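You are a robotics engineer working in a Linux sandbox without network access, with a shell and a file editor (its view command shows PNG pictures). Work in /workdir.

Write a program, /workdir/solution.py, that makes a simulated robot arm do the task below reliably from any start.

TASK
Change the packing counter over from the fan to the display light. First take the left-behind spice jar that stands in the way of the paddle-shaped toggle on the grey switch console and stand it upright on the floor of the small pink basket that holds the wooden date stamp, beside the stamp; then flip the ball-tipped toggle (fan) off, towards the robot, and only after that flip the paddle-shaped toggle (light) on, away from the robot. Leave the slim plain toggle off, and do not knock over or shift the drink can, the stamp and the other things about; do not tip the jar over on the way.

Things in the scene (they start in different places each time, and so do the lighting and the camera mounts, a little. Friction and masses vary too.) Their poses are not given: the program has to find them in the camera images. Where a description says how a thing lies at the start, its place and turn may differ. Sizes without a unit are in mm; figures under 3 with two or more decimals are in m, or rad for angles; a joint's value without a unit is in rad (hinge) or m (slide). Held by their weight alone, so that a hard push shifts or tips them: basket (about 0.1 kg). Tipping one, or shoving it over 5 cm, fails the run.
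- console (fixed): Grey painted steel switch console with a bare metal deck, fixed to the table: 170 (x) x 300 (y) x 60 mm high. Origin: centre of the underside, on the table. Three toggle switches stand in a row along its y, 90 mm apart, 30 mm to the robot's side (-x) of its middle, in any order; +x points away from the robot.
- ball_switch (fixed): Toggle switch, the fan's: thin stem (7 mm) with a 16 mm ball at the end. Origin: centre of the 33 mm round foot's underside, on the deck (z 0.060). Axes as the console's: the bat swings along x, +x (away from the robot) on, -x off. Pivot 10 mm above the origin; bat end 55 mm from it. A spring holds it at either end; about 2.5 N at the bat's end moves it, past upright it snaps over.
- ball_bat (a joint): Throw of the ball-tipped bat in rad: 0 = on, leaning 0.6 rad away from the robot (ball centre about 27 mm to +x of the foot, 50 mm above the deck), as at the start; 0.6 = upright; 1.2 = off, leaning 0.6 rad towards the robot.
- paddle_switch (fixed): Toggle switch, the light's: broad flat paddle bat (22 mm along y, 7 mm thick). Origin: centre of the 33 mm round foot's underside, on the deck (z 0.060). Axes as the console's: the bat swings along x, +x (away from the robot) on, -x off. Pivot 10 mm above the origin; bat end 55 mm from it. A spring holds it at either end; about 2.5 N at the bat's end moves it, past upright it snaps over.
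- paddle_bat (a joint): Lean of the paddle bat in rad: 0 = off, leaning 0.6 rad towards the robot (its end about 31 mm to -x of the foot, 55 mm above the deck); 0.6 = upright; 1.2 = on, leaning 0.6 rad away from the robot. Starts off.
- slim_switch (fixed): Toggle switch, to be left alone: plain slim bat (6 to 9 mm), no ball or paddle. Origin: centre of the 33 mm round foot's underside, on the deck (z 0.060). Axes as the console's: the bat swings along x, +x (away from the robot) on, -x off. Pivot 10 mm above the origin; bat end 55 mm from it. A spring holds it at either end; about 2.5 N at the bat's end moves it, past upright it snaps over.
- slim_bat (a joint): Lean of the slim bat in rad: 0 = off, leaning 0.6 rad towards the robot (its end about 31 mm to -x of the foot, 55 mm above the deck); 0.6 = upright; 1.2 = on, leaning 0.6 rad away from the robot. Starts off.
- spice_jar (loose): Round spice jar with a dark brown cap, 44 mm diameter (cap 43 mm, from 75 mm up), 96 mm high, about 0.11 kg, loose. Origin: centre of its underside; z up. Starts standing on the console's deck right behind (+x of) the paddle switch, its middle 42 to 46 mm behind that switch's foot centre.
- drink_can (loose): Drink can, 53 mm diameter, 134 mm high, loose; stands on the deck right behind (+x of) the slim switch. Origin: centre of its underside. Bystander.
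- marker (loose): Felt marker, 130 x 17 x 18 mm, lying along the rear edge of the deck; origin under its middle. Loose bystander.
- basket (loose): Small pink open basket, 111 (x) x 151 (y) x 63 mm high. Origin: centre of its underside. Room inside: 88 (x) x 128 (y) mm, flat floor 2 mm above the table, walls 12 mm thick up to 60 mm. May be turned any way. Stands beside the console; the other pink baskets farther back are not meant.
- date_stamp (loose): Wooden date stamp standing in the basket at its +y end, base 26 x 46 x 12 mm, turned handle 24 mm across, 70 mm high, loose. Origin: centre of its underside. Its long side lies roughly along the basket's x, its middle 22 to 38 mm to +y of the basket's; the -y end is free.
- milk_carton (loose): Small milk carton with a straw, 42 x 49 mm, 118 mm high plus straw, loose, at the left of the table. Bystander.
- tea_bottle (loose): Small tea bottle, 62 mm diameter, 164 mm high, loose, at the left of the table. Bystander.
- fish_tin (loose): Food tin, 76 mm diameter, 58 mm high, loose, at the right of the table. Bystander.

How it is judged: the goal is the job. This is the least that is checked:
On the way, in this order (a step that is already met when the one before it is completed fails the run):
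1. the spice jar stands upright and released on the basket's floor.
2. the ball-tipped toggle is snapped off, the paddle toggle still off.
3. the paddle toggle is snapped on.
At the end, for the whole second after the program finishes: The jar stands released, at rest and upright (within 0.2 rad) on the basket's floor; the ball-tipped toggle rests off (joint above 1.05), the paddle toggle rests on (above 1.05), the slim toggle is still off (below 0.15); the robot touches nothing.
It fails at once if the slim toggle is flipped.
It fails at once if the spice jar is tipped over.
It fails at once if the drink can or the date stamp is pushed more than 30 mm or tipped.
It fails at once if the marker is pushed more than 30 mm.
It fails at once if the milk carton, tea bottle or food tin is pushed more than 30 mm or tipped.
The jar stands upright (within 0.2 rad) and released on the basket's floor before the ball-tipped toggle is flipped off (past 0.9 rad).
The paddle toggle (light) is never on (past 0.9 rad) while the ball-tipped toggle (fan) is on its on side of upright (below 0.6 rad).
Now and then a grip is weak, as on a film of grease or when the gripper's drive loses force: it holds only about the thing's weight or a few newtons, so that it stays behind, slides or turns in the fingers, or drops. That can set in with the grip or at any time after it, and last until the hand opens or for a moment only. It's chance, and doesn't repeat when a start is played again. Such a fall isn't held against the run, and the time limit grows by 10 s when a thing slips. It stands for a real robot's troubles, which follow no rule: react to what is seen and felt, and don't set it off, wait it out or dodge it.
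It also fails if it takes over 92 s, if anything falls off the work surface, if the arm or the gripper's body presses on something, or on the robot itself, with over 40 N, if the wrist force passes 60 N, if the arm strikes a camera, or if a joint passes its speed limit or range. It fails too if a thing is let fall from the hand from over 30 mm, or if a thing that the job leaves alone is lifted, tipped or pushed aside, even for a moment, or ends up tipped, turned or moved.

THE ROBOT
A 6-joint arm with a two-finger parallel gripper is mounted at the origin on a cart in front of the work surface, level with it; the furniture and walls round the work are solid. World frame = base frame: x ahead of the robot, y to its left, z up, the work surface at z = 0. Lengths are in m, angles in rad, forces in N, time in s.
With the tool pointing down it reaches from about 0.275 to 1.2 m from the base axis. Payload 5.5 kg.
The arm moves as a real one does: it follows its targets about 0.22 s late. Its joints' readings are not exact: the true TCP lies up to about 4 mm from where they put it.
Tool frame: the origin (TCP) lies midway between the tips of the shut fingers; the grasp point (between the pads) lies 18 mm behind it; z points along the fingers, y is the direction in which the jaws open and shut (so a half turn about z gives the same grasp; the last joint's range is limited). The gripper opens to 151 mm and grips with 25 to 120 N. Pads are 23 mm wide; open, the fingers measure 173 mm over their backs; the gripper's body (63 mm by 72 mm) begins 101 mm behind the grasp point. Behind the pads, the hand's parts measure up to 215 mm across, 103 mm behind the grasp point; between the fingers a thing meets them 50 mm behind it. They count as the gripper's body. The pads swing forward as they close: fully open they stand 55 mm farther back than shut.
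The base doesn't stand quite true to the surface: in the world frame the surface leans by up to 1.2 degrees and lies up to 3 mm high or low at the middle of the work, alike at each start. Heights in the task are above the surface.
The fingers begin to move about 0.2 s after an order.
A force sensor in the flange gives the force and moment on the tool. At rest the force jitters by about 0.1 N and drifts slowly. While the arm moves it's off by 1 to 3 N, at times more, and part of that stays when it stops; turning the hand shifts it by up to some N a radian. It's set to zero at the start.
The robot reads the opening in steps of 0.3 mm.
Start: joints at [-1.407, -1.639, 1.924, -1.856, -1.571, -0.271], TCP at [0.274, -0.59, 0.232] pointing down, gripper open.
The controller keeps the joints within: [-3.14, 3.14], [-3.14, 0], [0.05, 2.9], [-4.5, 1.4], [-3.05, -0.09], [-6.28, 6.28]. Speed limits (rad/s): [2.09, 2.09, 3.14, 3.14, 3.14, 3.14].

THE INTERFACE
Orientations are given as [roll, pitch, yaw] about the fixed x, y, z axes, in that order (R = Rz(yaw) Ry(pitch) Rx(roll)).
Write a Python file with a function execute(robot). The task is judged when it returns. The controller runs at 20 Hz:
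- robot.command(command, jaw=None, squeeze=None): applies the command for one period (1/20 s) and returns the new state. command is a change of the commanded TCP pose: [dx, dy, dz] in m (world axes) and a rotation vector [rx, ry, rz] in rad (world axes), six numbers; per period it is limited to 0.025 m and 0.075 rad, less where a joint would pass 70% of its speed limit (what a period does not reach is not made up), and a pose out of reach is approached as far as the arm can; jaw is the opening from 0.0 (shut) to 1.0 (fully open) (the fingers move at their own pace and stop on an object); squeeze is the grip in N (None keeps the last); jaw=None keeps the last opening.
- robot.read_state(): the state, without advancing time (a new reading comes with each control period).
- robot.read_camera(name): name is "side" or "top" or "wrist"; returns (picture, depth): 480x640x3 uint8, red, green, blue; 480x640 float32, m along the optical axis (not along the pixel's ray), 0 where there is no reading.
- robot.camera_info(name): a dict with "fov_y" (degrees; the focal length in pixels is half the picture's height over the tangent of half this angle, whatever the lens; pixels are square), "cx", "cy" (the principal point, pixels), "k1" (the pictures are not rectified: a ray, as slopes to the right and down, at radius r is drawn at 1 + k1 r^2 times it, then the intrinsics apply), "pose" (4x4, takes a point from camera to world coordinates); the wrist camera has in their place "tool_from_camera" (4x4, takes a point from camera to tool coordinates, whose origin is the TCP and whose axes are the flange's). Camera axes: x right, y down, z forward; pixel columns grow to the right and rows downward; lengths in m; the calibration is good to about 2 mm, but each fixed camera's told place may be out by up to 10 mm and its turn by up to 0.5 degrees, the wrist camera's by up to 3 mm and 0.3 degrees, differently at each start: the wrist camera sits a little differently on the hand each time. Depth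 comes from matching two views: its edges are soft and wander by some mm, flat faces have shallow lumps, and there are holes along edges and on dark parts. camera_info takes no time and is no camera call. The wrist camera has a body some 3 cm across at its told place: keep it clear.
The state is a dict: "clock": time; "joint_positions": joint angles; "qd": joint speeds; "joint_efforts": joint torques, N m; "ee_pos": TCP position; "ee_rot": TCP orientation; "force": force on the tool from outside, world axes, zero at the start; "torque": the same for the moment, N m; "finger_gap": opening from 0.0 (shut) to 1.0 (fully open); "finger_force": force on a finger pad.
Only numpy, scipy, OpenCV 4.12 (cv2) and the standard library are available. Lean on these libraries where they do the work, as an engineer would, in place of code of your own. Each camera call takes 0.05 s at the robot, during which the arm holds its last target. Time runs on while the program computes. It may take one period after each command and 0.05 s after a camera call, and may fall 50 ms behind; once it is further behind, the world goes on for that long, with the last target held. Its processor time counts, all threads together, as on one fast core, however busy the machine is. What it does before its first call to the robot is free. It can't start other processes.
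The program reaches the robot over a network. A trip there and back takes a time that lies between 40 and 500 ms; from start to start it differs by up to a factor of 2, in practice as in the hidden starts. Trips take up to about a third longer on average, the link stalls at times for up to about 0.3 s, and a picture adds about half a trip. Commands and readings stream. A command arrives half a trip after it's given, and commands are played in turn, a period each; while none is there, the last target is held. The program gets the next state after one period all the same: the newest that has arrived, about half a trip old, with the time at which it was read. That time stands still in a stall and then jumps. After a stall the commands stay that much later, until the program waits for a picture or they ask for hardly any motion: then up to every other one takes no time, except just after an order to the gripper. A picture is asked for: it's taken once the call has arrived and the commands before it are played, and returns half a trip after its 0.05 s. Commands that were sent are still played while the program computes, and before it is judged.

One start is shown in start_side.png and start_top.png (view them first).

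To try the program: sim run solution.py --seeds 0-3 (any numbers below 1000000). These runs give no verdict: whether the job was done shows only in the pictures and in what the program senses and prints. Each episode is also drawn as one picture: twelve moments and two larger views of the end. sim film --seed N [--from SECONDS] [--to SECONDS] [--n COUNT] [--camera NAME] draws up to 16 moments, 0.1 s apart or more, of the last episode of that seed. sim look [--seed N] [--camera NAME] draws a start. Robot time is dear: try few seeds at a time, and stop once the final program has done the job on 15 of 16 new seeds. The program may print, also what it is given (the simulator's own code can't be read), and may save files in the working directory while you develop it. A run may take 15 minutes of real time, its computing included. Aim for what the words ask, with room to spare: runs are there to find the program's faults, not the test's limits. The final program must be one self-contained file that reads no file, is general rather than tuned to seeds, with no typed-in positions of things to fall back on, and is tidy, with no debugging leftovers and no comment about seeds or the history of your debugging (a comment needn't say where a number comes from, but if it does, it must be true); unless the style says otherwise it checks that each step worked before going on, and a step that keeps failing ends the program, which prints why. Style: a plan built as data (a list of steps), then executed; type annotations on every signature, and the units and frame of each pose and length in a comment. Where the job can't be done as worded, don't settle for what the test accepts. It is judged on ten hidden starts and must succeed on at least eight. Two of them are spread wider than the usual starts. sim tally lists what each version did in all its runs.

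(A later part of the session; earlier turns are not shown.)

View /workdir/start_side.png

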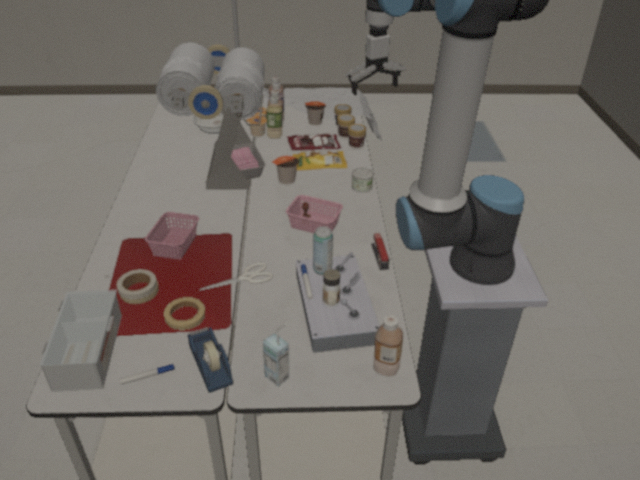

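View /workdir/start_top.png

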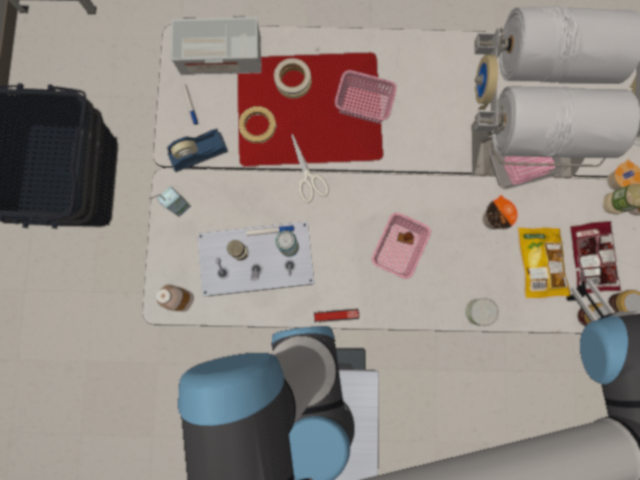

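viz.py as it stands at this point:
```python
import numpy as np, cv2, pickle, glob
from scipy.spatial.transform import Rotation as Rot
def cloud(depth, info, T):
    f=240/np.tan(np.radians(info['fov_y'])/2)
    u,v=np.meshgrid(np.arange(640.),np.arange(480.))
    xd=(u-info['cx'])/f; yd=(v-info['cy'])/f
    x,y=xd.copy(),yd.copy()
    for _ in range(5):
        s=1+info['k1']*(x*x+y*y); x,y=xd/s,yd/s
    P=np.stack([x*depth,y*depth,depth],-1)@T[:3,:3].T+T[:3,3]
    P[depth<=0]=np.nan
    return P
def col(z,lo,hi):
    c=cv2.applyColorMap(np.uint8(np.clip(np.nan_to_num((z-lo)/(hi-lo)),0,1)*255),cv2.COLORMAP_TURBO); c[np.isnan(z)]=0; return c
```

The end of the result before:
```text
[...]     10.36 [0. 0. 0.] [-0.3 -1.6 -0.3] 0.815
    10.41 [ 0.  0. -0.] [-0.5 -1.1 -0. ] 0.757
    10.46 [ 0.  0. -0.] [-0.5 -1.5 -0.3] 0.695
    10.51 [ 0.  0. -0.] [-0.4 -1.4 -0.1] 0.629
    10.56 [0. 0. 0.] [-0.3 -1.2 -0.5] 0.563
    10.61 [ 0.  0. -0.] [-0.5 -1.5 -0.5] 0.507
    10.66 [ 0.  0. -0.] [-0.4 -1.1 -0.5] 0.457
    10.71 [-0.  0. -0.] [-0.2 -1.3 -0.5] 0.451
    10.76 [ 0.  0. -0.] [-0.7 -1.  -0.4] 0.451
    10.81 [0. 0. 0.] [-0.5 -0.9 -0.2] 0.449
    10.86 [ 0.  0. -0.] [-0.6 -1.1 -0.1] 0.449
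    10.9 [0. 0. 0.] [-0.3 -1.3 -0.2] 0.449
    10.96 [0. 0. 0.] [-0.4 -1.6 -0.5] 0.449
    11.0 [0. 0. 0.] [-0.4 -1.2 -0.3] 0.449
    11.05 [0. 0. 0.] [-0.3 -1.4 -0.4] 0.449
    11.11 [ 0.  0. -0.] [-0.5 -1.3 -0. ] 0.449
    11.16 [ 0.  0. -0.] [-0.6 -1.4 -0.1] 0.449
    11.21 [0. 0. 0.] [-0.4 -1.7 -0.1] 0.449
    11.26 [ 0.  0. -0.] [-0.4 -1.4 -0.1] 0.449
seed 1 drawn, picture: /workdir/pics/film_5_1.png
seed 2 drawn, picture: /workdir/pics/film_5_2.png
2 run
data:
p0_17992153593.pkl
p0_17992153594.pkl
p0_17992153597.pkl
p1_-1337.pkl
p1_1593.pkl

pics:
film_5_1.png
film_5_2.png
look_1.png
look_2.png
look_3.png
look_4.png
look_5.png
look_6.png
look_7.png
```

```bash
cd /workdir; cat >> viz.py <<'E'
def tool(st):
    T=np.eye(4); T[:3,:3]=Rot.from_euler('xyz',st['ee_rot']).as_matrix(); T[:3,3]=st['ee_pos']; return T
def wc(w): return cloud(w['dp'],w['info'],tool(w['st'])@w['info']['tool_from_camera'])
E
python3 -c "
from viz import *
for i,f in enumerate(sorted(glob.glob('data/p1*'))):
    d=pickle.load(open(f,'rb')); o=[]
    for k in ['w1','w2','w4','w5']:
        w=d[k]; P=wc(w); o.append(np.hstack([w['im'][...,::-1],col(P[...,2],-0.02,0.3 if k!='w5' else 0.1)]))
    cv2.imwrite(f'm{i}.png',np.vstack(o))
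"
```

View /workdir/m0.png

View /workdir/pics/film_5_1.png

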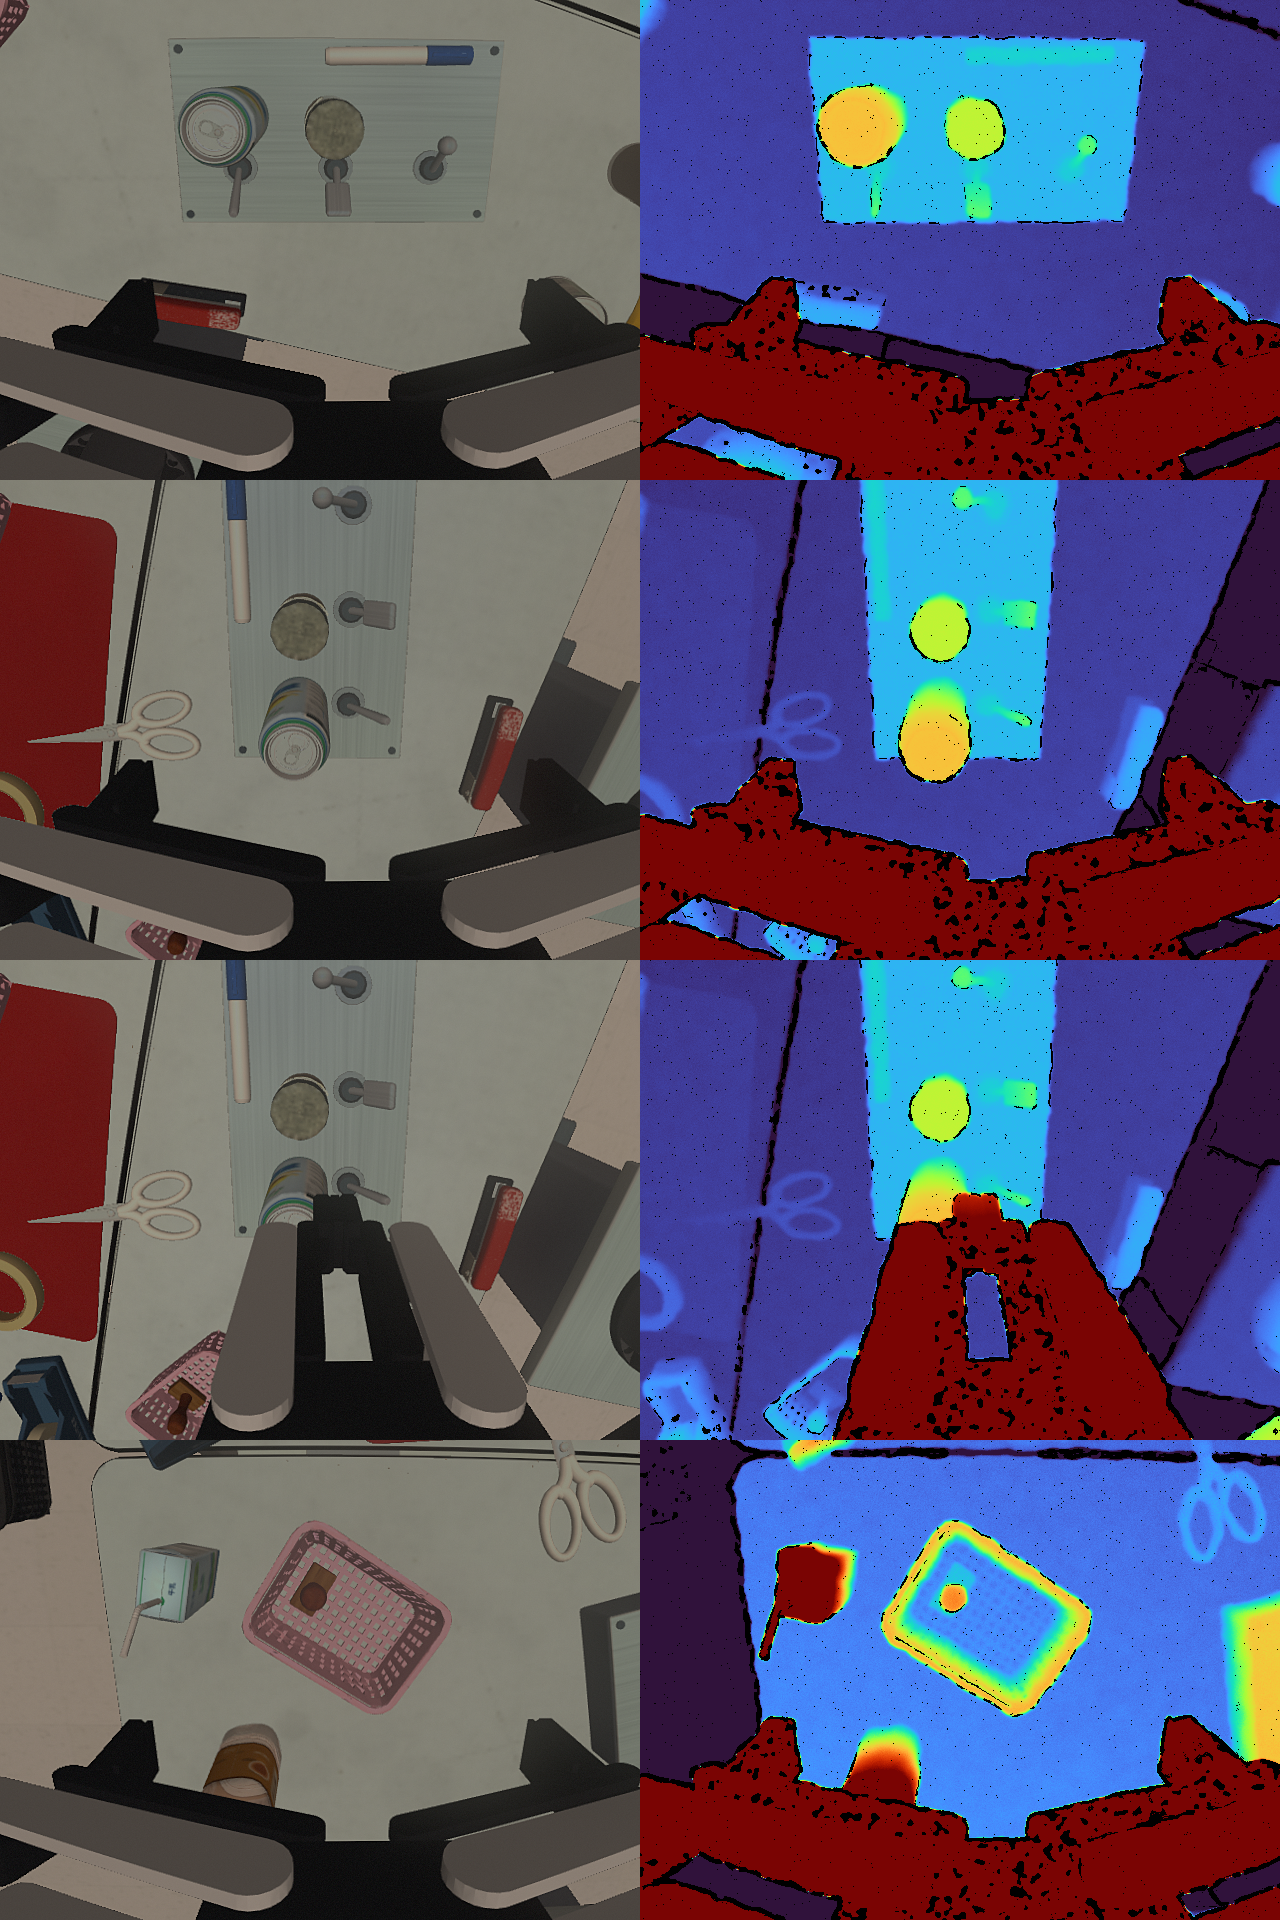

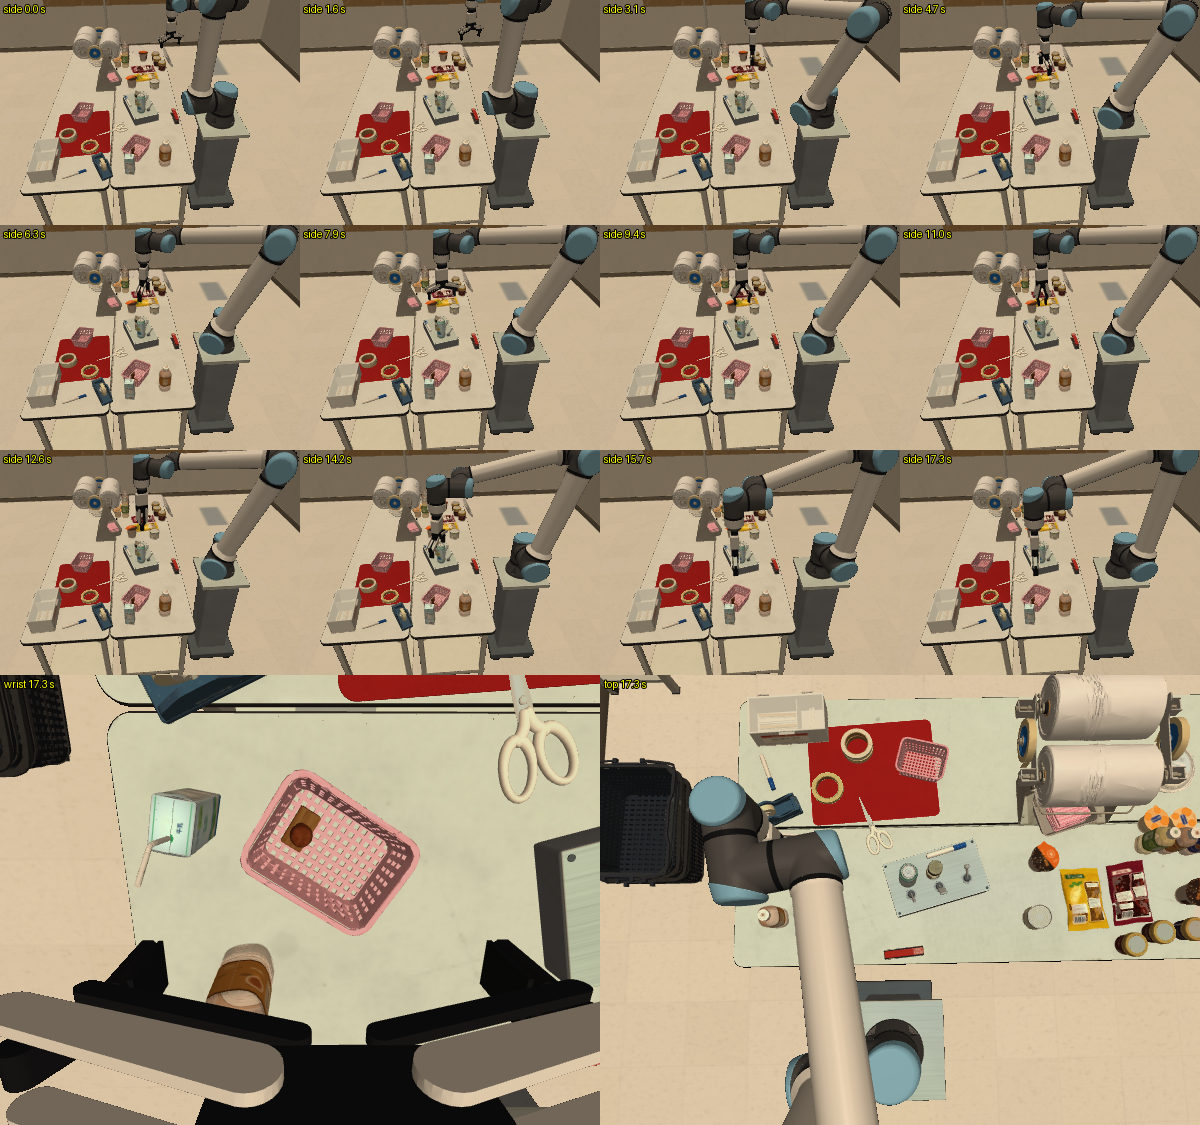

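```bash
cd /workdir; python3 -c "
from viz import *
o=[]
for i,f in enumerate(sorted(glob.glob('data/p1*'))):
    d=pickle.load(open(f,'rb')); r=[]
    for k in ['w2','w3','w4']:
        w=d[k]; P=cloud(w['dp'],w['info'],w['info']['tool_from_camera']).reshape(-1,3); P=P[P[:,2]<0.02]*1000
        img=np.zeros((450,660,3),np.uint8)
        u=np.int32(330+P[:,1]*3); v=np.int32(390+P[:,2]*3); ok=(u>=0)&(u<660)&(v>=0)&(v<450)
        img[v[ok],u[ok]]=col(P[ok,0][:,None],-5,30)[:,0]
        for g in range(-110,111,10): img[::3,min(659,330+3*g)]=90
        for g in range(-130,11,10): img[390+3*g,::3]=90
        img[390]=255; img[:,330]=255
        r.append(img)
        if k=='w4':
            for z in range(0,-100,-5):
                q=P[abs(P[:,2]-z)<2.5]
                if len(q)>10: print(z,np.percentile(q[:,1],[1,99]).round(1),np.percentile(q[:,0],[5,50,95]).round(1))
    o.append(np.hstack(r))
    for k in ['w1','w2']:
        P=wc(d[k]).reshape(-1,3); q=P[abs(P[:,2]-0.156)<0.008]; m=np.median(q,0); q=q[np.linalg.norm(q-m,axis=1)<0.035]
        print(k,cv2.minEnclosingCircle(np.float32(q[:,:2]*1000)),q.mean(0))
        q=P[(abs(P[:,2]-0.06)<0.01)&(np.linalg.norm(P-m,axis=1)<0.2)]
        for _ in range(5):
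            A=np.c_[q[:,:2]-m[:2],np.ones(len(q))]; c=np.linalg.lstsq(A,q[:,2])[0]; e=q[:,2]-A@c; q=q[abs(e)<2.5*e.std()]
        print(c,e.std())
cv2.imwrite('m.png',np.vstack(o))
cv2.imwrite('m1.png',np.hstack([pickle.load(open(f,'rb'))['w3']['im'][...,::-1] for f in sorted(glob.glob('data/p1*'))]))
"
```

View /workdir/m.png

View /workdir/m1.png

```text
0 [-12.9 121.4] [-67.2   9.4  11. ]
-5 [-12.4  19.3] [-23.6  11.4  12.3]
-10 [-19.2  21.4] [-4.6 11.9 12.6]
-15 [-12.5  26.7] [ 1.6 11.8 12.7]
-20 [-17.3  32.2] [-0.7 11.7 12.5]
-25 [-16.3  20. ] [-19.1  11.6  12.5]
-30 [-29.3  25.9] [-15.5  11.8  12.7]
-35 [-26.2  17.7] [-11.1   7.5  12.7]
-40 [-15.2  17.1] [-9.4  7.5 12.5]
-45 [-17.7  25.5] [-7.5  5.  13.4]
-50 [-28.3  27.5] [-10.   10.8  15.6]
-55 [-35.7  39.5] [-10.2  12.6  17.3]
-60 [-34.5  32.1] [-11.9  13.   20.1]
-65 [-33.2  30.9] [-9.1 14.1 21.3]
-70 [-33.1  36.9] [-8.6 19.6 21.5]
-75 [-33.9  30.5] [-9.3 20.4 21.4]
-80 [-33.3  34.2] [-9.1 20.4 21.5]
-85 [-34.7  32. ] [-9.3 20.  21.5]
-90 [-34.9  32.7] [-8.8 20.2 21.4]
-95 [-34.1  30.2] [-9.2 20.6 21.5]
w1 ((544.6461791992188, -131.42672729492188), 21.68147087097168) [ 0.54526239 -0.13063957  0.15386044]
[-0.01326497  0.00822077  0.0583327 ] 0.0008788728954341455
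w2 ((545.539794921875, -132.36416625976562), 22.104808807373047) [ 0.54671654 -0.13369855  0.15376824]
[-0.01189204  0.00656976  0.05824086] 0.0009047506716914263
0 [-32.4  96.6] [-32.1   8.2  10.3]
-5 [-28.   32.1] [-31.    9.7  11.4]
-10 [-30.4  20.6] [-24.7  10.3  11.5]
-15 [-43.8  29.9] [-23.3  10.4  11.4]
-20 [-15.5  29.4] [-1.3 10.8 11.5]
-25 [-34.8  36.3] [-8.1 10.6 11.7]
-30 [-39.8  36.2] [-17.4  10.2  11.6]
-35 [-28.2  27.2] [-11.7   5.7  11.1]
-40 [-15.8  26.8] [-10.2   3.6  11.1]
-45 [-16.6  35.6] [-8.8  3.8 12.3]
-50 [-25.1  32.3] [-10.3   5.   13. ]
-55 [-34.9  38.9] [-10.6  11.7  16.5]
-60 [-34.3  33.5] [-11.3  12.2  19.7]
-65 [-31.2  37.9] [-11.   13.   20.3]
-70 [-31.7  33.5] [-10.8  15.9  20.3]
-75 [-33.5  33.2] [-10.3  16.7  20.2]
-80 [-32.   32.8] [-6.9 19.1 20.3]
-85 [-31.8  34.1] [-10.9  19.2  20.3]
-90 [-31.6  33.4] [-11.6  18.9  20.1]
-95 [-31.1  33.1] [-10.8  19.   20.2]
w1 ((514.41064453125, 47.2982063293457), 21.84154510498047) [0.51451264 0.04896432 0.15353571]
[-0.01341672  0.00360541  0.0578466 ] 0.0008666054875421544
w2 ((513.436279296875, 55.12702941894531), 19.828798294067383) [0.51259495 0.06006058 0.15306215]
[-0.01668416  0.00415795  0.0574594 ] 0.0008704158465912819
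```

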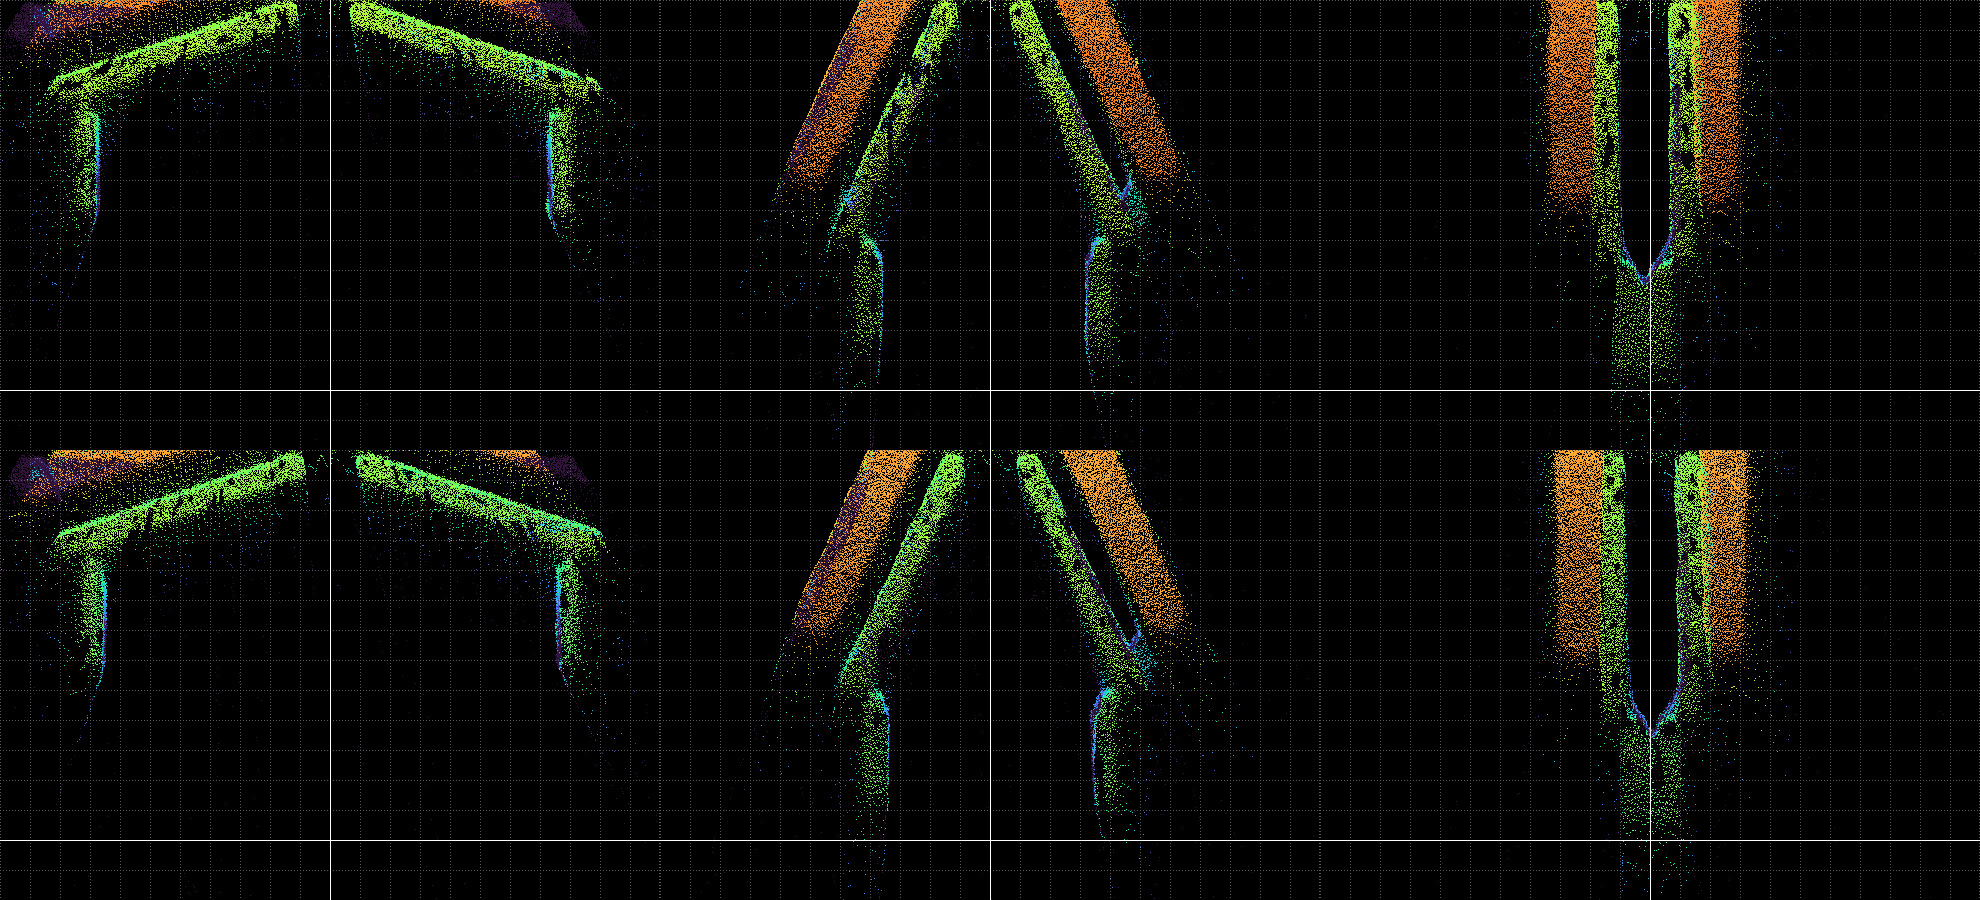

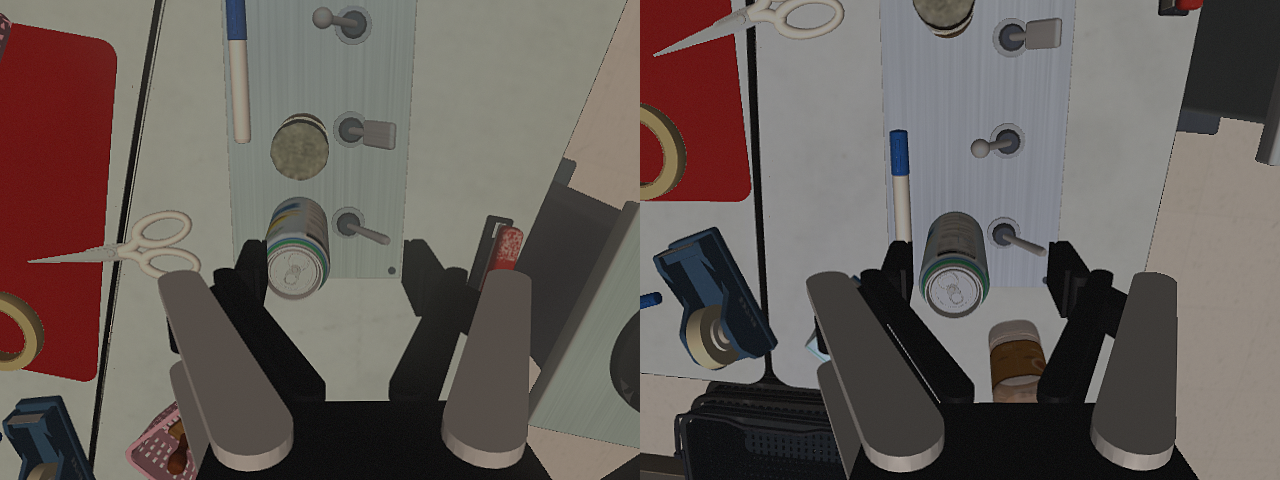

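```bash
cd /workdir; cat > solution.py <<'E'
"""Move the spice jar into the stamp's basket, switch the fan off, then the light on.

Lengths are in m, angles in rad, forces in N, times in s. A pose is a 4x4 matrix that takes
points from the thing's frame to the world frame. The frames:
  world    the robot's base: x ahead, y left, z up
  tool     origin at the TCP, z along the fingers, jaws along y, wrist camera on the +x side
  deck     origin in the middle of the console's deck, x away from the robot, z up
  basket   origin in the middle of its underside, stamp towards +y, z up
"""
from __future__ import annotations

from dataclasses import dataclass, field
from functools import lru_cache
from typing import Any, Callable, Sequence

import cv2
import numpy as np
from scipy.optimize import least_squares
from scipy.spatial import cKDTree
from scipy.spatial.transform import Rotation

Array = np.ndarray

# The robot.
PERIOD = 0.05              # s
JAW_SPAN = 0.151           # m, full opening
SQUEEZE = 40.0             # N
FAST, CARRY, NEAR, PUSH = 0.35, 0.18, 0.10, 0.05    # m/s, peak speeds of the TCP
TURN_RATE = 1.2            # rad/s, peak
BUMP_FORCE = 18.0          # N, change of force that stops a guarded move
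TOUCH_FORCE = 2.0          # N, change of force that counts as touching down

# The things (m).
WORK_AREA = ((0.25, 0.78), (-0.55, 0.60))           # world x and y ranges that are searched
DECK_SIZE, DECK_HEIGHT = (0.170, 0.300), 0.060
SWITCH_X, SWITCH_YS = -0.030, (-0.090, 0.0, 0.090)  # deck frame, centres of the feet
JAR_RADIUS, JAR_HEIGHT = 0.022, 0.096
CAN_HEIGHT = 0.134
BASKET_SIZE, BASKET_FLOOR = (0.111, 0.151), 0.002
BASKET_END = -0.064        # basket y of the inner wall at the free end
STAMP_HALF_WIDTH = 0.013   # along basket y

# How the job is done (m).
SAFE_HEIGHT = 0.26         # TCP above the table, clear of everything on it
GRIP_DEPTH = 0.040         # TCP below the jar's top
CARRY_HEIGHT = 0.115       # jar's underside above the table
CARRY_BERTH = 0.050        # jar's axis from anything taller than LOW_THINGS
LOW_THINGS = 0.090
APPROACH_GAP, RELEASE_GAP = 0.072, 0.060
PUSH_HEIGHT = 0.040        # finger tips above the deck while pushing a bat
PUSH_FROM, PUSH_TO = -0.058, -0.003   # TCP from the switch's foot, along the push


class StepFailed(Exception):
    """A step did not work; the message says why."""


# ---------------------------------------------------------------- geometry

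def make_pose(position: Sequence[float], rotation: Rotation) -> Array:
    """Pose from a position (m) and a rotation."""
    pose = np.eye(4)
    pose[:3, :3], pose[:3, 3] = rotation.as_matrix(), position
    return pose


def rotation_of(pose: Array) -> Rotation:
    return Rotation.from_matrix(pose[:3, :3])


def yaw_of(pose: Array) -> float:
    """Heading (rad, world) of the pose's x axis."""
    return float(np.arctan2(pose[1, 0], pose[0, 0]))


def to_world(pose: Array, points: Any) -> Array:
    """Points (m) from the pose's frame to its parent frame."""
    return np.asarray(points) @ pose[:3, :3].T + pose[:3, 3]


def to_local(pose: Array, points: Any) -> Array:
    """Points (m) from the parent frame to the pose's frame."""
    return (np.asarray(points) - pose[:3, 3]) @ pose[:3, :3]


def swing(source: Array, target: Array) -> Rotation:
    """The least rotation that takes one direction to another."""
    return Rotation.align_vectors([target], [source])[0]


def shifted(pose: Array, offset: Sequence[float]) -> Array:
    """The pose moved by an offset (m, world)."""
    return make_pose(pose[:3, 3] + offset, rotation_of(pose))


def pointing_down(frame: Array, position: Sequence[float], yaw: float) -> Array:
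    """Tool pose (world) along the frame's -z, at a position (m) and yaw (rad) in that frame."""
    return frame @ make_pose(position, Rotation.from_euler("xyz", [np.pi, 0.0, yaw]))


def nearest_half_turn(yaw: float, wanted: float) -> float:
    """The yaw plus the number of half turns that brings it nearest to the wanted one (rad)."""
    return yaw + np.pi * round((wanted - yaw) / np.pi)


def inside(points: Array, *ranges: tuple[float, float]) -> Array:
    """Mask of the points whose leading coordinates lie in the given ranges (m)."""
    mask = np.ones(len(points), bool)
    for axis, (low, high) in enumerate(ranges):
        mask &= (points[:, axis] > low) & (points[:, axis] < high)
    return mask


# ---------------------------------------------------------------- vision

@dataclass
class View:
    points: Array    # (n, 3) m, world
    colours: Array   # (n, 3) red, green, blue


@lru_cache(maxsize=None)
def pixel_rays(fov_y: float, cx: float, cy: float, k1: float) -> Array:
    """Undistorted ray of each pixel, (480, 640, 3), camera frame, z = 1."""
    focal = 240.0 / np.tan(np.radians(fov_y) / 2)
    matrix = np.array([[focal, 0, cx], [0, focal, cy], [0, 0, 1]])
    x, y = cv2.initInverseRectificationMap(matrix, np.array([k1, 0, 0, 0]), None, np.eye(3),
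                                           (640, 480), cv2.CV_32FC1)
    return np.dstack([x, y, np.ones_like(x)])


def make_view(picture: Array, depth: Array, info: dict[str, Any], camera: Array,
              max_jump: float) -> View:
    """Point cloud from a camera's pose, without pixels where depth jumps by over max_jump (m)."""
    rays = pixel_rays(info["fov_y"], info["cx"], info["cy"], info["k1"])
    kernel = np.ones((3, 3), np.uint8)
    jump = cv2.dilate(depth, kernel) - cv2.erode(np.where(depth > 0, depth, np.inf), kernel)
    good = (depth > 0) & (jump < max_jump)
    return View(to_world(camera, rays[good] * depth[good, None]), picture[good])


def fit_plane(points: Array, tolerance: float) -> Array:
    """Frame on the near-level plane that most points lie within the tolerance (m) of."""
    if len(points) < 50:
        raise StepFailed("too few depth readings on a surface")
    points = points[::max(1, len(points) // 3000)]
    terms = np.c_[points[:, :2], np.ones(len(points))]
    plane = np.array([0.0, 0.0, np.median(points[:, 2])])
    for band in (4, 2, 1, 1):
        near = np.abs(terms @ plane - points[:, 2]) < band * tolerance
        plane = np.linalg.lstsq(terms[near], points[near, 2], rcond=None)[0]
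    normal = np.array([-plane[0], -plane[1], 1.0])
    return make_pose([0.0, 0.0, plane[2]], swing(np.array([0.0, 0.0, 1.0]), normal))


def find_outline(points: Array, size: tuple[float, float], rim: float, yaws: Array,
                 area: Sequence[tuple[float, float]], cell: float) -> tuple[Array, float]:
    """Planar pose of the rectangle that the points fill best, and the match from 0 to 1.

    The rectangle is filled to `rim` (m) from its edge. Points (m), yaws (rad), the searched
    area (m) and the result share one frame; cell (m) is the size of the search grid.
    """
    edges = [np.arange(low, high, cell) for low, high in area]
    filled = np.histogram2d(points[:, 0], points[:, 1], edges)[0] > 0
    filled = cv2.morphologyEx(filled.astype(np.float32), cv2.MORPH_CLOSE, np.ones((2, 2)),
                              anchor=(0, 0))
    filled = np.roll(filled, (1, 1), (0, 1))
    margin = 0.012
    half = int((np.hypot(*size) / 2 + margin) / cell)
    gx, gy = np.mgrid[-half:half + 1, -half:half + 1] * cell
    best = (-np.inf, np.eye(4))
    for yaw in yaws:
        x, y = gx * np.cos(yaw) + gy * np.sin(yaw), gy * np.cos(yaw) - gx * np.sin(yaw)
        beyond = np.maximum(np.abs(x) - size[0] / 2, np.abs(y) - size[1] / 2)
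        body = (beyond <= 0) & (beyond > -rim)
        empty = ~body & (beyond < margin) & (beyond > -rim - margin)
        template = (body.astype(np.float32) - empty) / np.float32(body.sum())
        score = cv2.filter2D(filled, -1, template, borderType=cv2.BORDER_CONSTANT)
        _, top, _, (column, row) = cv2.minMaxLoc(score)
        if top > best[0]:
            centre = [edges[0][row] + cell / 2, edges[1][column] + cell / 2, 0.0]
            best = (top, make_pose(centre, Rotation.from_euler("z", yaw)))
    return best[1], best[0]


def is_pink(colours: Array) -> Array:
    red, green, blue = colours.astype(np.float32).T
    return (red > 1.15 * green) & (red < 2.2 * green) & (blue > 0.85 * green)


def disc_centre(points: Array, radius: float) -> Array | None:
    """Centre (m, the points' frame) of a level disc of about this radius (m), if there is one."""
    if len(points) < 100:
        return None
    for _ in range(2):
        middle = np.median(points, axis=0)
        points = points[(np.linalg.norm(points - middle, axis=1) < 1.5 * radius)
                        & (np.abs(points[:, 2] - middle[2]) < 0.003)]
        if len(points) < 100:
            return None
    centre, seen = cv2.minEnclosingCircle(np.float32(points[:, :2] * 1e3))
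    if abs(seen / 1e3 - radius) > 0.006:
        return None
    return np.array([centre[0] / 1e3, centre[1] / 1e3, np.median(points[:, 2])])


def bat_is_on(view: View, deck: Array, switch_y: float) -> bool:
    """Whether the bat at this deck y (m) leans away from the robot."""
    points = to_local(deck, view.points) - [SWITCH_X, switch_y, 0.0]
    off, on = (inside(points, x, (-0.014, 0.014), (0.035, 0.062)).sum()
               for x in ((-0.042, -0.012), (0.012, 0.042)))
    if max(off, on) < 12:
        raise StepFailed("a toggle's bat is not to be seen")
    return off < 12


# ---------------------------------------------------------------- the arm

class Arm:
    """Streams smooth moves to the robot and keeps track of the commanded tool pose."""

    def __init__(self, robot: Any) -> None:
        self.robot = robot
        self.state: dict[str, Any] = robot.read_state()
        self.target = self.pose()      # commanded tool pose, world
        self.holding = False

    def pose(self) -> Array:
        """Measured tool pose, world."""
        return make_pose(self.state["ee_pos"], Rotation.from_euler("xyz", self.state["ee_rot"]))

    def gap(self) -> float:
        """Opening of the jaws (m)."""
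        return self.state["finger_gap"] * JAW_SPAN

    def tick(self, step: Sequence[float] = (0.0,) * 6) -> None:
        """One period; step is a shift (m) and a rotation vector (rad), world axes."""
        self.state = self.robot.command(np.asarray(step))
        if self.holding and self.gap() < 1.5 * JAR_RADIUS:
            self.holding = False
            raise StepFailed("the jar has slipped out of the fingers")

    def force(self, periods: int = 3) -> Array:
        """Mean force (N, world) over some periods at rest."""
        readings = []
        for _ in range(periods):
            self.tick()
            readings.append(self.state["force"])
        return np.mean(readings, axis=0)

    def glide(self, goal: Array, speed: float, rest_force: Array | None = None) -> None:
        """Send a straight move to a tool pose (world), stopped by a bump if rest_force is given."""
        shift = goal[:3, 3] - self.target[:3, 3]
        turn = (rotation_of(goal) * rotation_of(self.target).inv()).as_rotvec()
        length = np.linalg.norm(shift)
        cruise = max(length / speed, np.linalg.norm(turn) / TURN_RATE)
        ramp = np.hanning(int(min(0.5, 0.1 + 10 * length + cruise) / PERIOD) + 2)[1:-1]
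        shares = np.convolve(np.ones(int(cruise / PERIOD) + 1), ramp)
        for share in shares / shares.sum():
            self.target = make_pose(self.target[:3, 3] + share * shift,
                                    Rotation.from_rotvec(share * turn) * rotation_of(self.target))
            self.tick(np.r_[share * shift, share * turn])
            self.check_bump(rest_force)

    def check_bump(self, rest_force: Array | None) -> None:
        if rest_force is not None and np.linalg.norm(self.state["force"] - rest_force) > BUMP_FORCE:
            self.glide(self.pose(), FAST)
            raise StepFailed("the hand bumped into something")

    def settle(self, tolerance: float = 0.0007, rest_force: Array | None = None) -> bool:
        """Wait for the TCP to come within the tolerance (m) of its target; False if it won't."""
        for _ in range(int(2.5 / PERIOD)):
            pose = self.pose()
            turn = (rotation_of(pose) * rotation_of(self.target).inv()).magnitude()
            if np.linalg.norm(pose[:3, 3] - self.target[:3, 3]) + 0.2 * turn < tolerance:
                return True
            self.tick()
            self.check_bump(rest_force)
        return False

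    def move(self, goal: Array, speed: float, guarded: bool = False) -> None:
        """Go to a tool pose (world) at a peak speed (m/s) and come to rest there."""
        rest_force = self.state["force"] if guarded else None
        for _ in range(2):
            self.glide(goal, speed, rest_force)
            if self.settle(rest_force=rest_force):
                return
            self.target = self.pose()
        raise StepFailed("the arm does not reach its target")

    def order_jaws(self, gap: float) -> None:
        """Start the jaws towards an opening (m)."""
        self.state = self.robot.command(np.zeros(6), jaw=gap / JAW_SPAN, squeeze=SQUEEZE)

    def set_jaws(self, gap: float) -> None:
        """Bring the empty or releasing jaws to an opening (m)."""
        self.holding = False
        self.order_jaws(gap)
        for _ in range(int(3.0 / PERIOD)):
            if abs(self.gap() - gap) < 0.002:
                return
            self.tick()
        raise StepFailed("the jaws do not reach their opening")

    def grip(self) -> None:
        """Close the jaws on the jar."""
        self.order_jaws(0.0)
        gaps = []
        for _ in range(int(3.0 / PERIOD)):
            self.tick()
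            gaps.append((self.state["clock"], self.gap()))
            recent = [gap for clock, gap in gaps if clock > gaps[-1][0] - 0.25]
            if self.gap() < 2 * JAR_RADIUS + 0.004 and len(recent) > 3 and np.ptp(recent) < 0.0007:
                break
        if abs(self.gap() - 2 * JAR_RADIUS) > 0.005:
            raise StepFailed(f"the jaws closed to {self.gap() * 1e3:.0f} mm, not on the jar")
        self.holding = True

    def look(self) -> View:
        """What the wrist camera sees; the arm must be at rest."""
        picture, depth = self.robot.read_camera("wrist")
        self.state = self.robot.read_state()
        info = self.robot.camera_info("wrist")
        return make_view(picture, depth, info, self.pose() @ info["tool_from_camera"], 0.012)


# ---------------------------------------------------------------- the steps

@dataclass
class Job:
    """The arm and what is known of the scene so far."""
    arm: Arm
    table: Array = field(default_factory=lambda: np.eye(4))    # pose: on the table, world's axes
    deck: Array = field(default_factory=lambda: np.eye(4))     # pose of the deck
    basket: Array = field(default_factory=lambda: np.eye(4))   # pose of the basket
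    scenery: Array = field(default_factory=lambda: np.empty((0, 3)))   # m, world: raised points
    switch_y: dict[str, float] = field(default_factory=dict)   # m, deck frame
    jar_top: Array = field(default_factory=lambda: np.zeros(3))   # m, world: middle of the cap
    spot: Array = field(default_factory=lambda: np.zeros(3))   # m, basket frame: the jar's place


def travel(job: Job, goal: Array) -> None:
    """Take the empty hand to a tool pose (world), keeping above everything on the way."""
    arm = job.arm
    rise, drop = (max(0.0, SAFE_HEIGHT - to_local(job.table, pose[:3, 3])[2])
                  for pose in (arm.target, goal))
    if rise > 0.005:
        arm.glide(shifted(arm.target, [0, 0, rise]), FAST)
    if drop > 0.005:
        arm.glide(shifted(goal, [0, 0, drop]), FAST)
    arm.move(goal, FAST)


def survey(job: Job) -> None:
    """Find the table, the console and the basket roughly, with the top camera."""
    robot = job.arm.robot
    info = robot.camera_info("top")
    view = make_view(*robot.read_camera("top"), info, info["pose"], np.inf)
    keep = inside(view.points, *WORK_AREA, (-0.05, 0.25))
    job.table = fit_plane(view.points[keep], 0.004)
    points, pink = to_local(job.table, view.points[keep]), is_pink(view.colours[keep])
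    raised = points[:, 2] > 0.035
    console, match = find_outline(points[raised], DECK_SIZE, 1.0,
                                  np.radians(np.arange(-60, 61, 4)), WORK_AREA, 0.005)
    if match < 0.7:
        raise StepFailed("the console is not to be seen")
    basket, match = find_outline(points[raised & pink], BASKET_SIZE, 0.014,
                                 np.radians(np.arange(-90, 90, 6)), WORK_AREA, 0.005)
    if match < 0.3:
        raise StepFailed("the basket is not to be seen")
    job.deck = job.table @ shifted(console, [0, 0, DECK_HEIGHT])
    job.basket = job.table @ basket
    job.scenery = view.points[keep][points[:, 2] > 0.015]


def look_at_basket(job: Job) -> View:
    x, y, _ = to_local(job.table, job.basket[:3, 3])
    yaw = -np.pi / 4
    job.arm.order_jaws(JAW_SPAN)
    travel(job, pointing_down(job.table, [x - 0.01 * np.cos(yaw), y - 0.01 * np.sin(yaw),
                                          SAFE_HEIGHT], yaw))
    return job.arm.look()


def measure_basket(job: Job) -> None:
    """Measure the basket and the stamp from close by, and choose the jar's place."""
    view = look_at_basket(job)
    near = inside(to_local(job.basket, view.points), (-0.16, 0.16), (-0.16, 0.16), (-0.03, 0.09))
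    ground = fit_plane(view.points[near], 0.002)
    rough = make_pose(to_world(ground, to_local(ground, job.basket[:3, 3]) * [1, 1, 0]),
                      rotation_of(ground) * Rotation.from_euler("z", yaw_of(job.basket)))
    points = to_local(rough, view.points[near])
    rim = (points[:, 2] > 0.050) & is_pink(view.colours[near])
    fine, match = find_outline(points[rim], BASKET_SIZE, 0.009, np.radians(np.arange(-10, 11, 2)),
                               ((-0.12, 0.12), (-0.13, 0.13)), 0.002)
    if match < 0.35:
        raise StepFailed("the basket's rim is not to be seen")
    basket = rough @ fine
    points = to_local(basket, view.points[near])
    handle = points[inside(points, (-0.032, 0.032), (-0.054, 0.054), (0.055, 0.080))]
    if len(handle) < 40:
        raise StepFailed("there is no stamp in the basket")
    stamp_y = float(np.median(handle[:, 1]))
    if stamp_y < 0:
        basket = basket @ make_pose([0, 0, 0], Rotation.from_euler("z", np.pi))
    job.basket = basket
    job.spot = np.array([0.0, (BASKET_END + abs(stamp_y) - STAMP_HALF_WIDTH) / 2, BASKET_FLOOR])
    print('basket', match, fine[:2,3], yaw_of(fine), stamp_y, job.spot)


def measure_console(job: Job) -> None:
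    """Measure the deck from close by, and tell the toggles apart by what stands behind them."""
    travel(job, pointing_down(job.deck, [-0.015, 0.0, SAFE_HEIGHT - DECK_HEIGHT + 0.01], 0.0))
    view = job.arm.look()
    points = to_local(job.deck, view.points)
    plane = fit_plane(view.points[inside(points, (-0.07, 0.07), (-0.13, 0.13), (-0.03, 0.03))], 0.002)
    rough = make_pose(to_world(plane, to_local(plane, job.deck[:3, 3]) * [1, 1, 0]),
                      rotation_of(plane) * Rotation.from_euler("z", yaw_of(job.deck)))
    points = to_local(rough, view.points)
    fine, match = find_outline(points[np.abs(points[:, 2]) < 0.006], DECK_SIZE, 1.0,
                               np.radians(np.arange(-5, 6, 1)), ((-0.13, 0.13), (-0.2, 0.2)), 0.002)
    if match < 0.6:
        raise StepFailed("the console's deck is not to be seen")
    deck = rough @ fine
    points = to_local(deck, view.points)
    switch_y = {}
    for y in SWITCH_YS:
        behind = points[inside(points, (-0.02, 0.06), (y - 0.04, y + 0.04))]
        cap = disc_centre(behind[np.abs(behind[:, 2] - JAR_HEIGHT) < 0.008], JAR_RADIUS)
        if np.sum(np.abs(behind[:, 2] - CAN_HEIGHT) < 0.012) > 300:
            switch_y["slim"] = y
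        elif cap is not None:
            switch_y["paddle"], job.jar_top = y, to_world(deck, cap)
            print('cap', cap)
        elif bat_is_on(view, deck, y):
            switch_y["ball"] = y
    if len(switch_y) < 3:
        raise StepFailed(f"only these toggles were recognised: {sorted(switch_y)}")
    job.scenery = to_world(deck, to_local(job.deck, job.scenery))
    job.table = deck @ np.linalg.inv(job.deck) @ job.table
    job.deck, job.switch_y = deck, switch_y
    print('deck', match, fine[:2,3], yaw_of(fine), switch_y)


def plan_route(job: Job, start: Array, end: Array) -> list[Array]:
    """Waypoints (m, table frame) for the jar's underside: the short way round the tall things."""
    scenery = to_local(job.table, job.scenery)
    tall = scenery[(scenery[:, 2] > LOW_THINGS)
                   & (np.linalg.norm(scenery[:, :2] - start[:2], axis=1) > JAR_RADIUS + 0.018)]
    tree = cKDTree(tall[:, :2])
    vias = np.mgrid[0.35:0.75:0.02, -0.45:0.5:0.02].reshape(2, -1).T
    vias = np.vstack([(start[:2] + end[:2]) / 2, vias])
    shares = np.linspace(0, 1, 25)[:, None, None]
    berth, length = np.full(len(vias), CARRY_BERTH), np.zeros(len(vias))
    for point in (start[:2], end[:2]):
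        distances = tree.query(point + shares * (vias - point), distance_upper_bound=CARRY_BERTH)[0]
        berth = np.minimum(berth, distances.min(axis=0) + CARRY_BERTH - min(CARRY_BERTH, distances[0, 0]))
        length += np.linalg.norm(vias - point, axis=1)
    best = np.argmin(length + 50 * (CARRY_BERTH - berth))
    print('route', berth[best], start, vias[best], end)
    return [np.array([*point, CARRY_HEIGHT]) for point in (start[:2], vias[best], end[:2])]


def move_jar(job: Job) -> None:
    arm = job.arm
    up = job.table[:3, 2]
    top = to_local(job.table, job.jar_top)
    yaw = yaw_of(job.deck) - np.pi / 2
    arm.order_jaws(APPROACH_GAP)
    arm.move(pointing_down(job.table, top + [0, 0, 0.055], yaw), FAST)
    points = to_local(job.table, arm.look().points)
    cap = disc_centre(points[inside(points - top, (-.04, .04), (-.04, .04), (-.008, .008))], JAR_RADIUS)
    print('cap', top, cap)
    top = cap
    arm.move(pointing_down(job.table, top - [0, 0, GRIP_DEPTH], yaw), NEAR, guarded=True)
    arm.grip()
    arm.look()
    spot = to_local(job.table, to_world(job.basket, job.spot))
    route = plan_route(job, top, spot)
    hang = np.array([0, 0, JAR_HEIGHT - GRIP_DEPTH])
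    arm.move(pointing_down(job.table, route[0] + hang, yaw), NEAR)
    arm.look()
    yaw2 = nearest_half_turn(yaw_of(job.basket) + np.pi / 2, yaw)
    arm.glide(pointing_down(job.table, route[1] + hang, yaw), CARRY)
    arm.move(pointing_down(job.table, route[2] + hang, yaw2), CARRY)
    arm.look()
    yaw2 -= yaw_of(job.basket)
    arm.move(pointing_down(job.basket, job.spot + hang + [0, 0, 0.005], yaw2), NEAR, guarded=True)
    arm.look()
    rest = arm.force()
    for i in range(10):
        arm.glide(shifted(arm.target, -0.001 * up), PUSH)
        arm.settle(0.0003)
        f = arm.force() - rest
        print(i, f, arm.state['clock'])
        if f[2] > 6: break
    arm.set_jaws(RELEASE_GAP)
    arm.move(shifted(arm.target, 0.09 * up), CARRY)
    arm.look()


def flip(job: Job, name: str, on: bool) -> None:
    """Push a bat past upright with the back of the shut fingers, and see that it snapped over."""
    arm, y = job.arm, job.switch_y[name]
    way = 1.0 if on else -1.0
    yaw = nearest_half_turn(np.pi / 2, yaw_of(arm.target) - yaw_of(job.deck))

    def at(along: float, height: float) -> Array:
        """Tool pose (world), along the push from the foot and above the deck (m)."""
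        return pointing_down(job.deck, [SWITCH_X + way * along, y, height], yaw)

    arm.order_jaws(0.0)
    travel(job, at(PUSH_FROM, 0.09))
    arm.set_jaws(0.0)
    arm.move(at(PUSH_FROM, PUSH_HEIGHT), NEAR, guarded=True)
    arm.move(at(PUSH_TO, PUSH_HEIGHT), PUSH, guarded=True)
    arm.glide(at(PUSH_TO - 0.01, PUSH_HEIGHT + 0.04), NEAR)
    arm.glide(at(PUSH_TO - 0.01, 0.17), FAST)
    arm.order_jaws(JAW_SPAN)
    arm.move(at(PUSH_TO - 0.01, SAFE_HEIGHT - DECK_HEIGHT), FAST)
    arm.set_jaws(JAW_SPAN)
    if bat_is_on(arm.look(), job.deck, y) != on:
        raise StepFailed(f"the {name} toggle has not snapped over")


@dataclass(frozen=True)
class Step:
    name: str
    action: Callable[..., None]    # does the step and checks it; raises StepFailed
    arguments: tuple[Any, ...] = ()
    tries: int = 2


PLAN = [
    Step("survey the counter", survey),
    Step("measure the basket", measure_basket),
    Step("measure the console", measure_console),
    Step("stand the jar in the basket", move_jar, tries=1),
    Step("switch the fan off", flip, ("ball", False)),
    Step("switch the light on", flip, ("paddle", True)),
]


def execute(robot: Any) -> None:
    job = Job(Arm(robot))
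    for step in PLAN:
        for attempt in range(1, step.tries + 1):
            try:
                step.action(job, *step.arguments)
            except StepFailed as why:
                print(f"{step.name}: try {attempt} of {step.tries} failed: {why}")
            else:
                print(f"{step.name}: done at {job.arm.state['clock']:.1f} s")
                break
        else:
            print(f"Stopped: could not {step.name}.")
            return
E
cat > wrap.txt <<'E'

import pickle as _pk
class _Log:
    def __init__(s,r): s.r=r; s.log=[]; s.pics=[]
    def command(s,c,jaw=None,squeeze=None):
        st=s.r.command(c,jaw=jaw,squeeze=squeeze); s.log.append((st,jaw)); return st
    def read_state(s): return s.r.read_state()
    def camera_info(s,n): return s.r.camera_info(n)
    def read_camera(s,n):
        im,dp=s.r.read_camera(n); s.pics.append(dict(n=n,im=im,dp=dp,st=s.r.read_state(),info=s.r.camera_info(n))); return im,dp
_execute=execute
def execute(robot):
    L=_Log(robot)
    try: _execute(L)
    finally:
        tag='%05d'%(int(abs(robot.camera_info('top')['pose'][0,3])*1e8)%100000)
        print('log',tag); _pk.dump(dict(log=L.log,pics=L.pics),open('data/r_%s.pkl'%tag,'wb'))
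E
cat > t.py <<'E'
import pickle,glob,time,numpy as np
from solution import *
import viz
class R:
    def __init__(s,t): s.t=t
    def camera_info(s,n): return s.t['info']
    def read_camera(s,n): return s.t['im'],s.t['dp']
class A: pass
for f in sorted(glob.glob('data/p0*')):
    (im,dp),info=pickle.load(open(f,'rb'))['top']; a=A(); a.robot=R(dict(im=im,dp=dp,info=info)); j=Job(a); t=time.time(); survey(j); print(time.time()-t,j.deck[:3,3],yaw_of(j.deck),j.basket[:3,3],yaw_of(j.basket))
print(np.nanmax(abs(viz.cloud(np.ones((480,640)),info,np.eye(4))-pixel_rays(info['fov_y'],info['cx'],info['cy'],info['k1']))))
E
python3 t.py
```

```text
Traceback (most recent call last):
  File "/workdir/t.py", line 10, in <module>
    (im,dp),info=pickle.load(open(f,'rb'))['top']; a=A(); a.robot=R(dict(im=im,dp=dp,info=info)); j=Job(a); t=time.time(); survey(j); print(time.time()-t,j.deck[:3,3],yaw_of(j.deck),j.basket[:3,3],yaw_of(j.basket))
                                                                                                                           ~~~~~~^^^
  File "/workdir/solution.py", line 370, in survey
    raise StepFailed("the basket is not to be seen")
solution.StepFailed: the basket is not to be seen
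```

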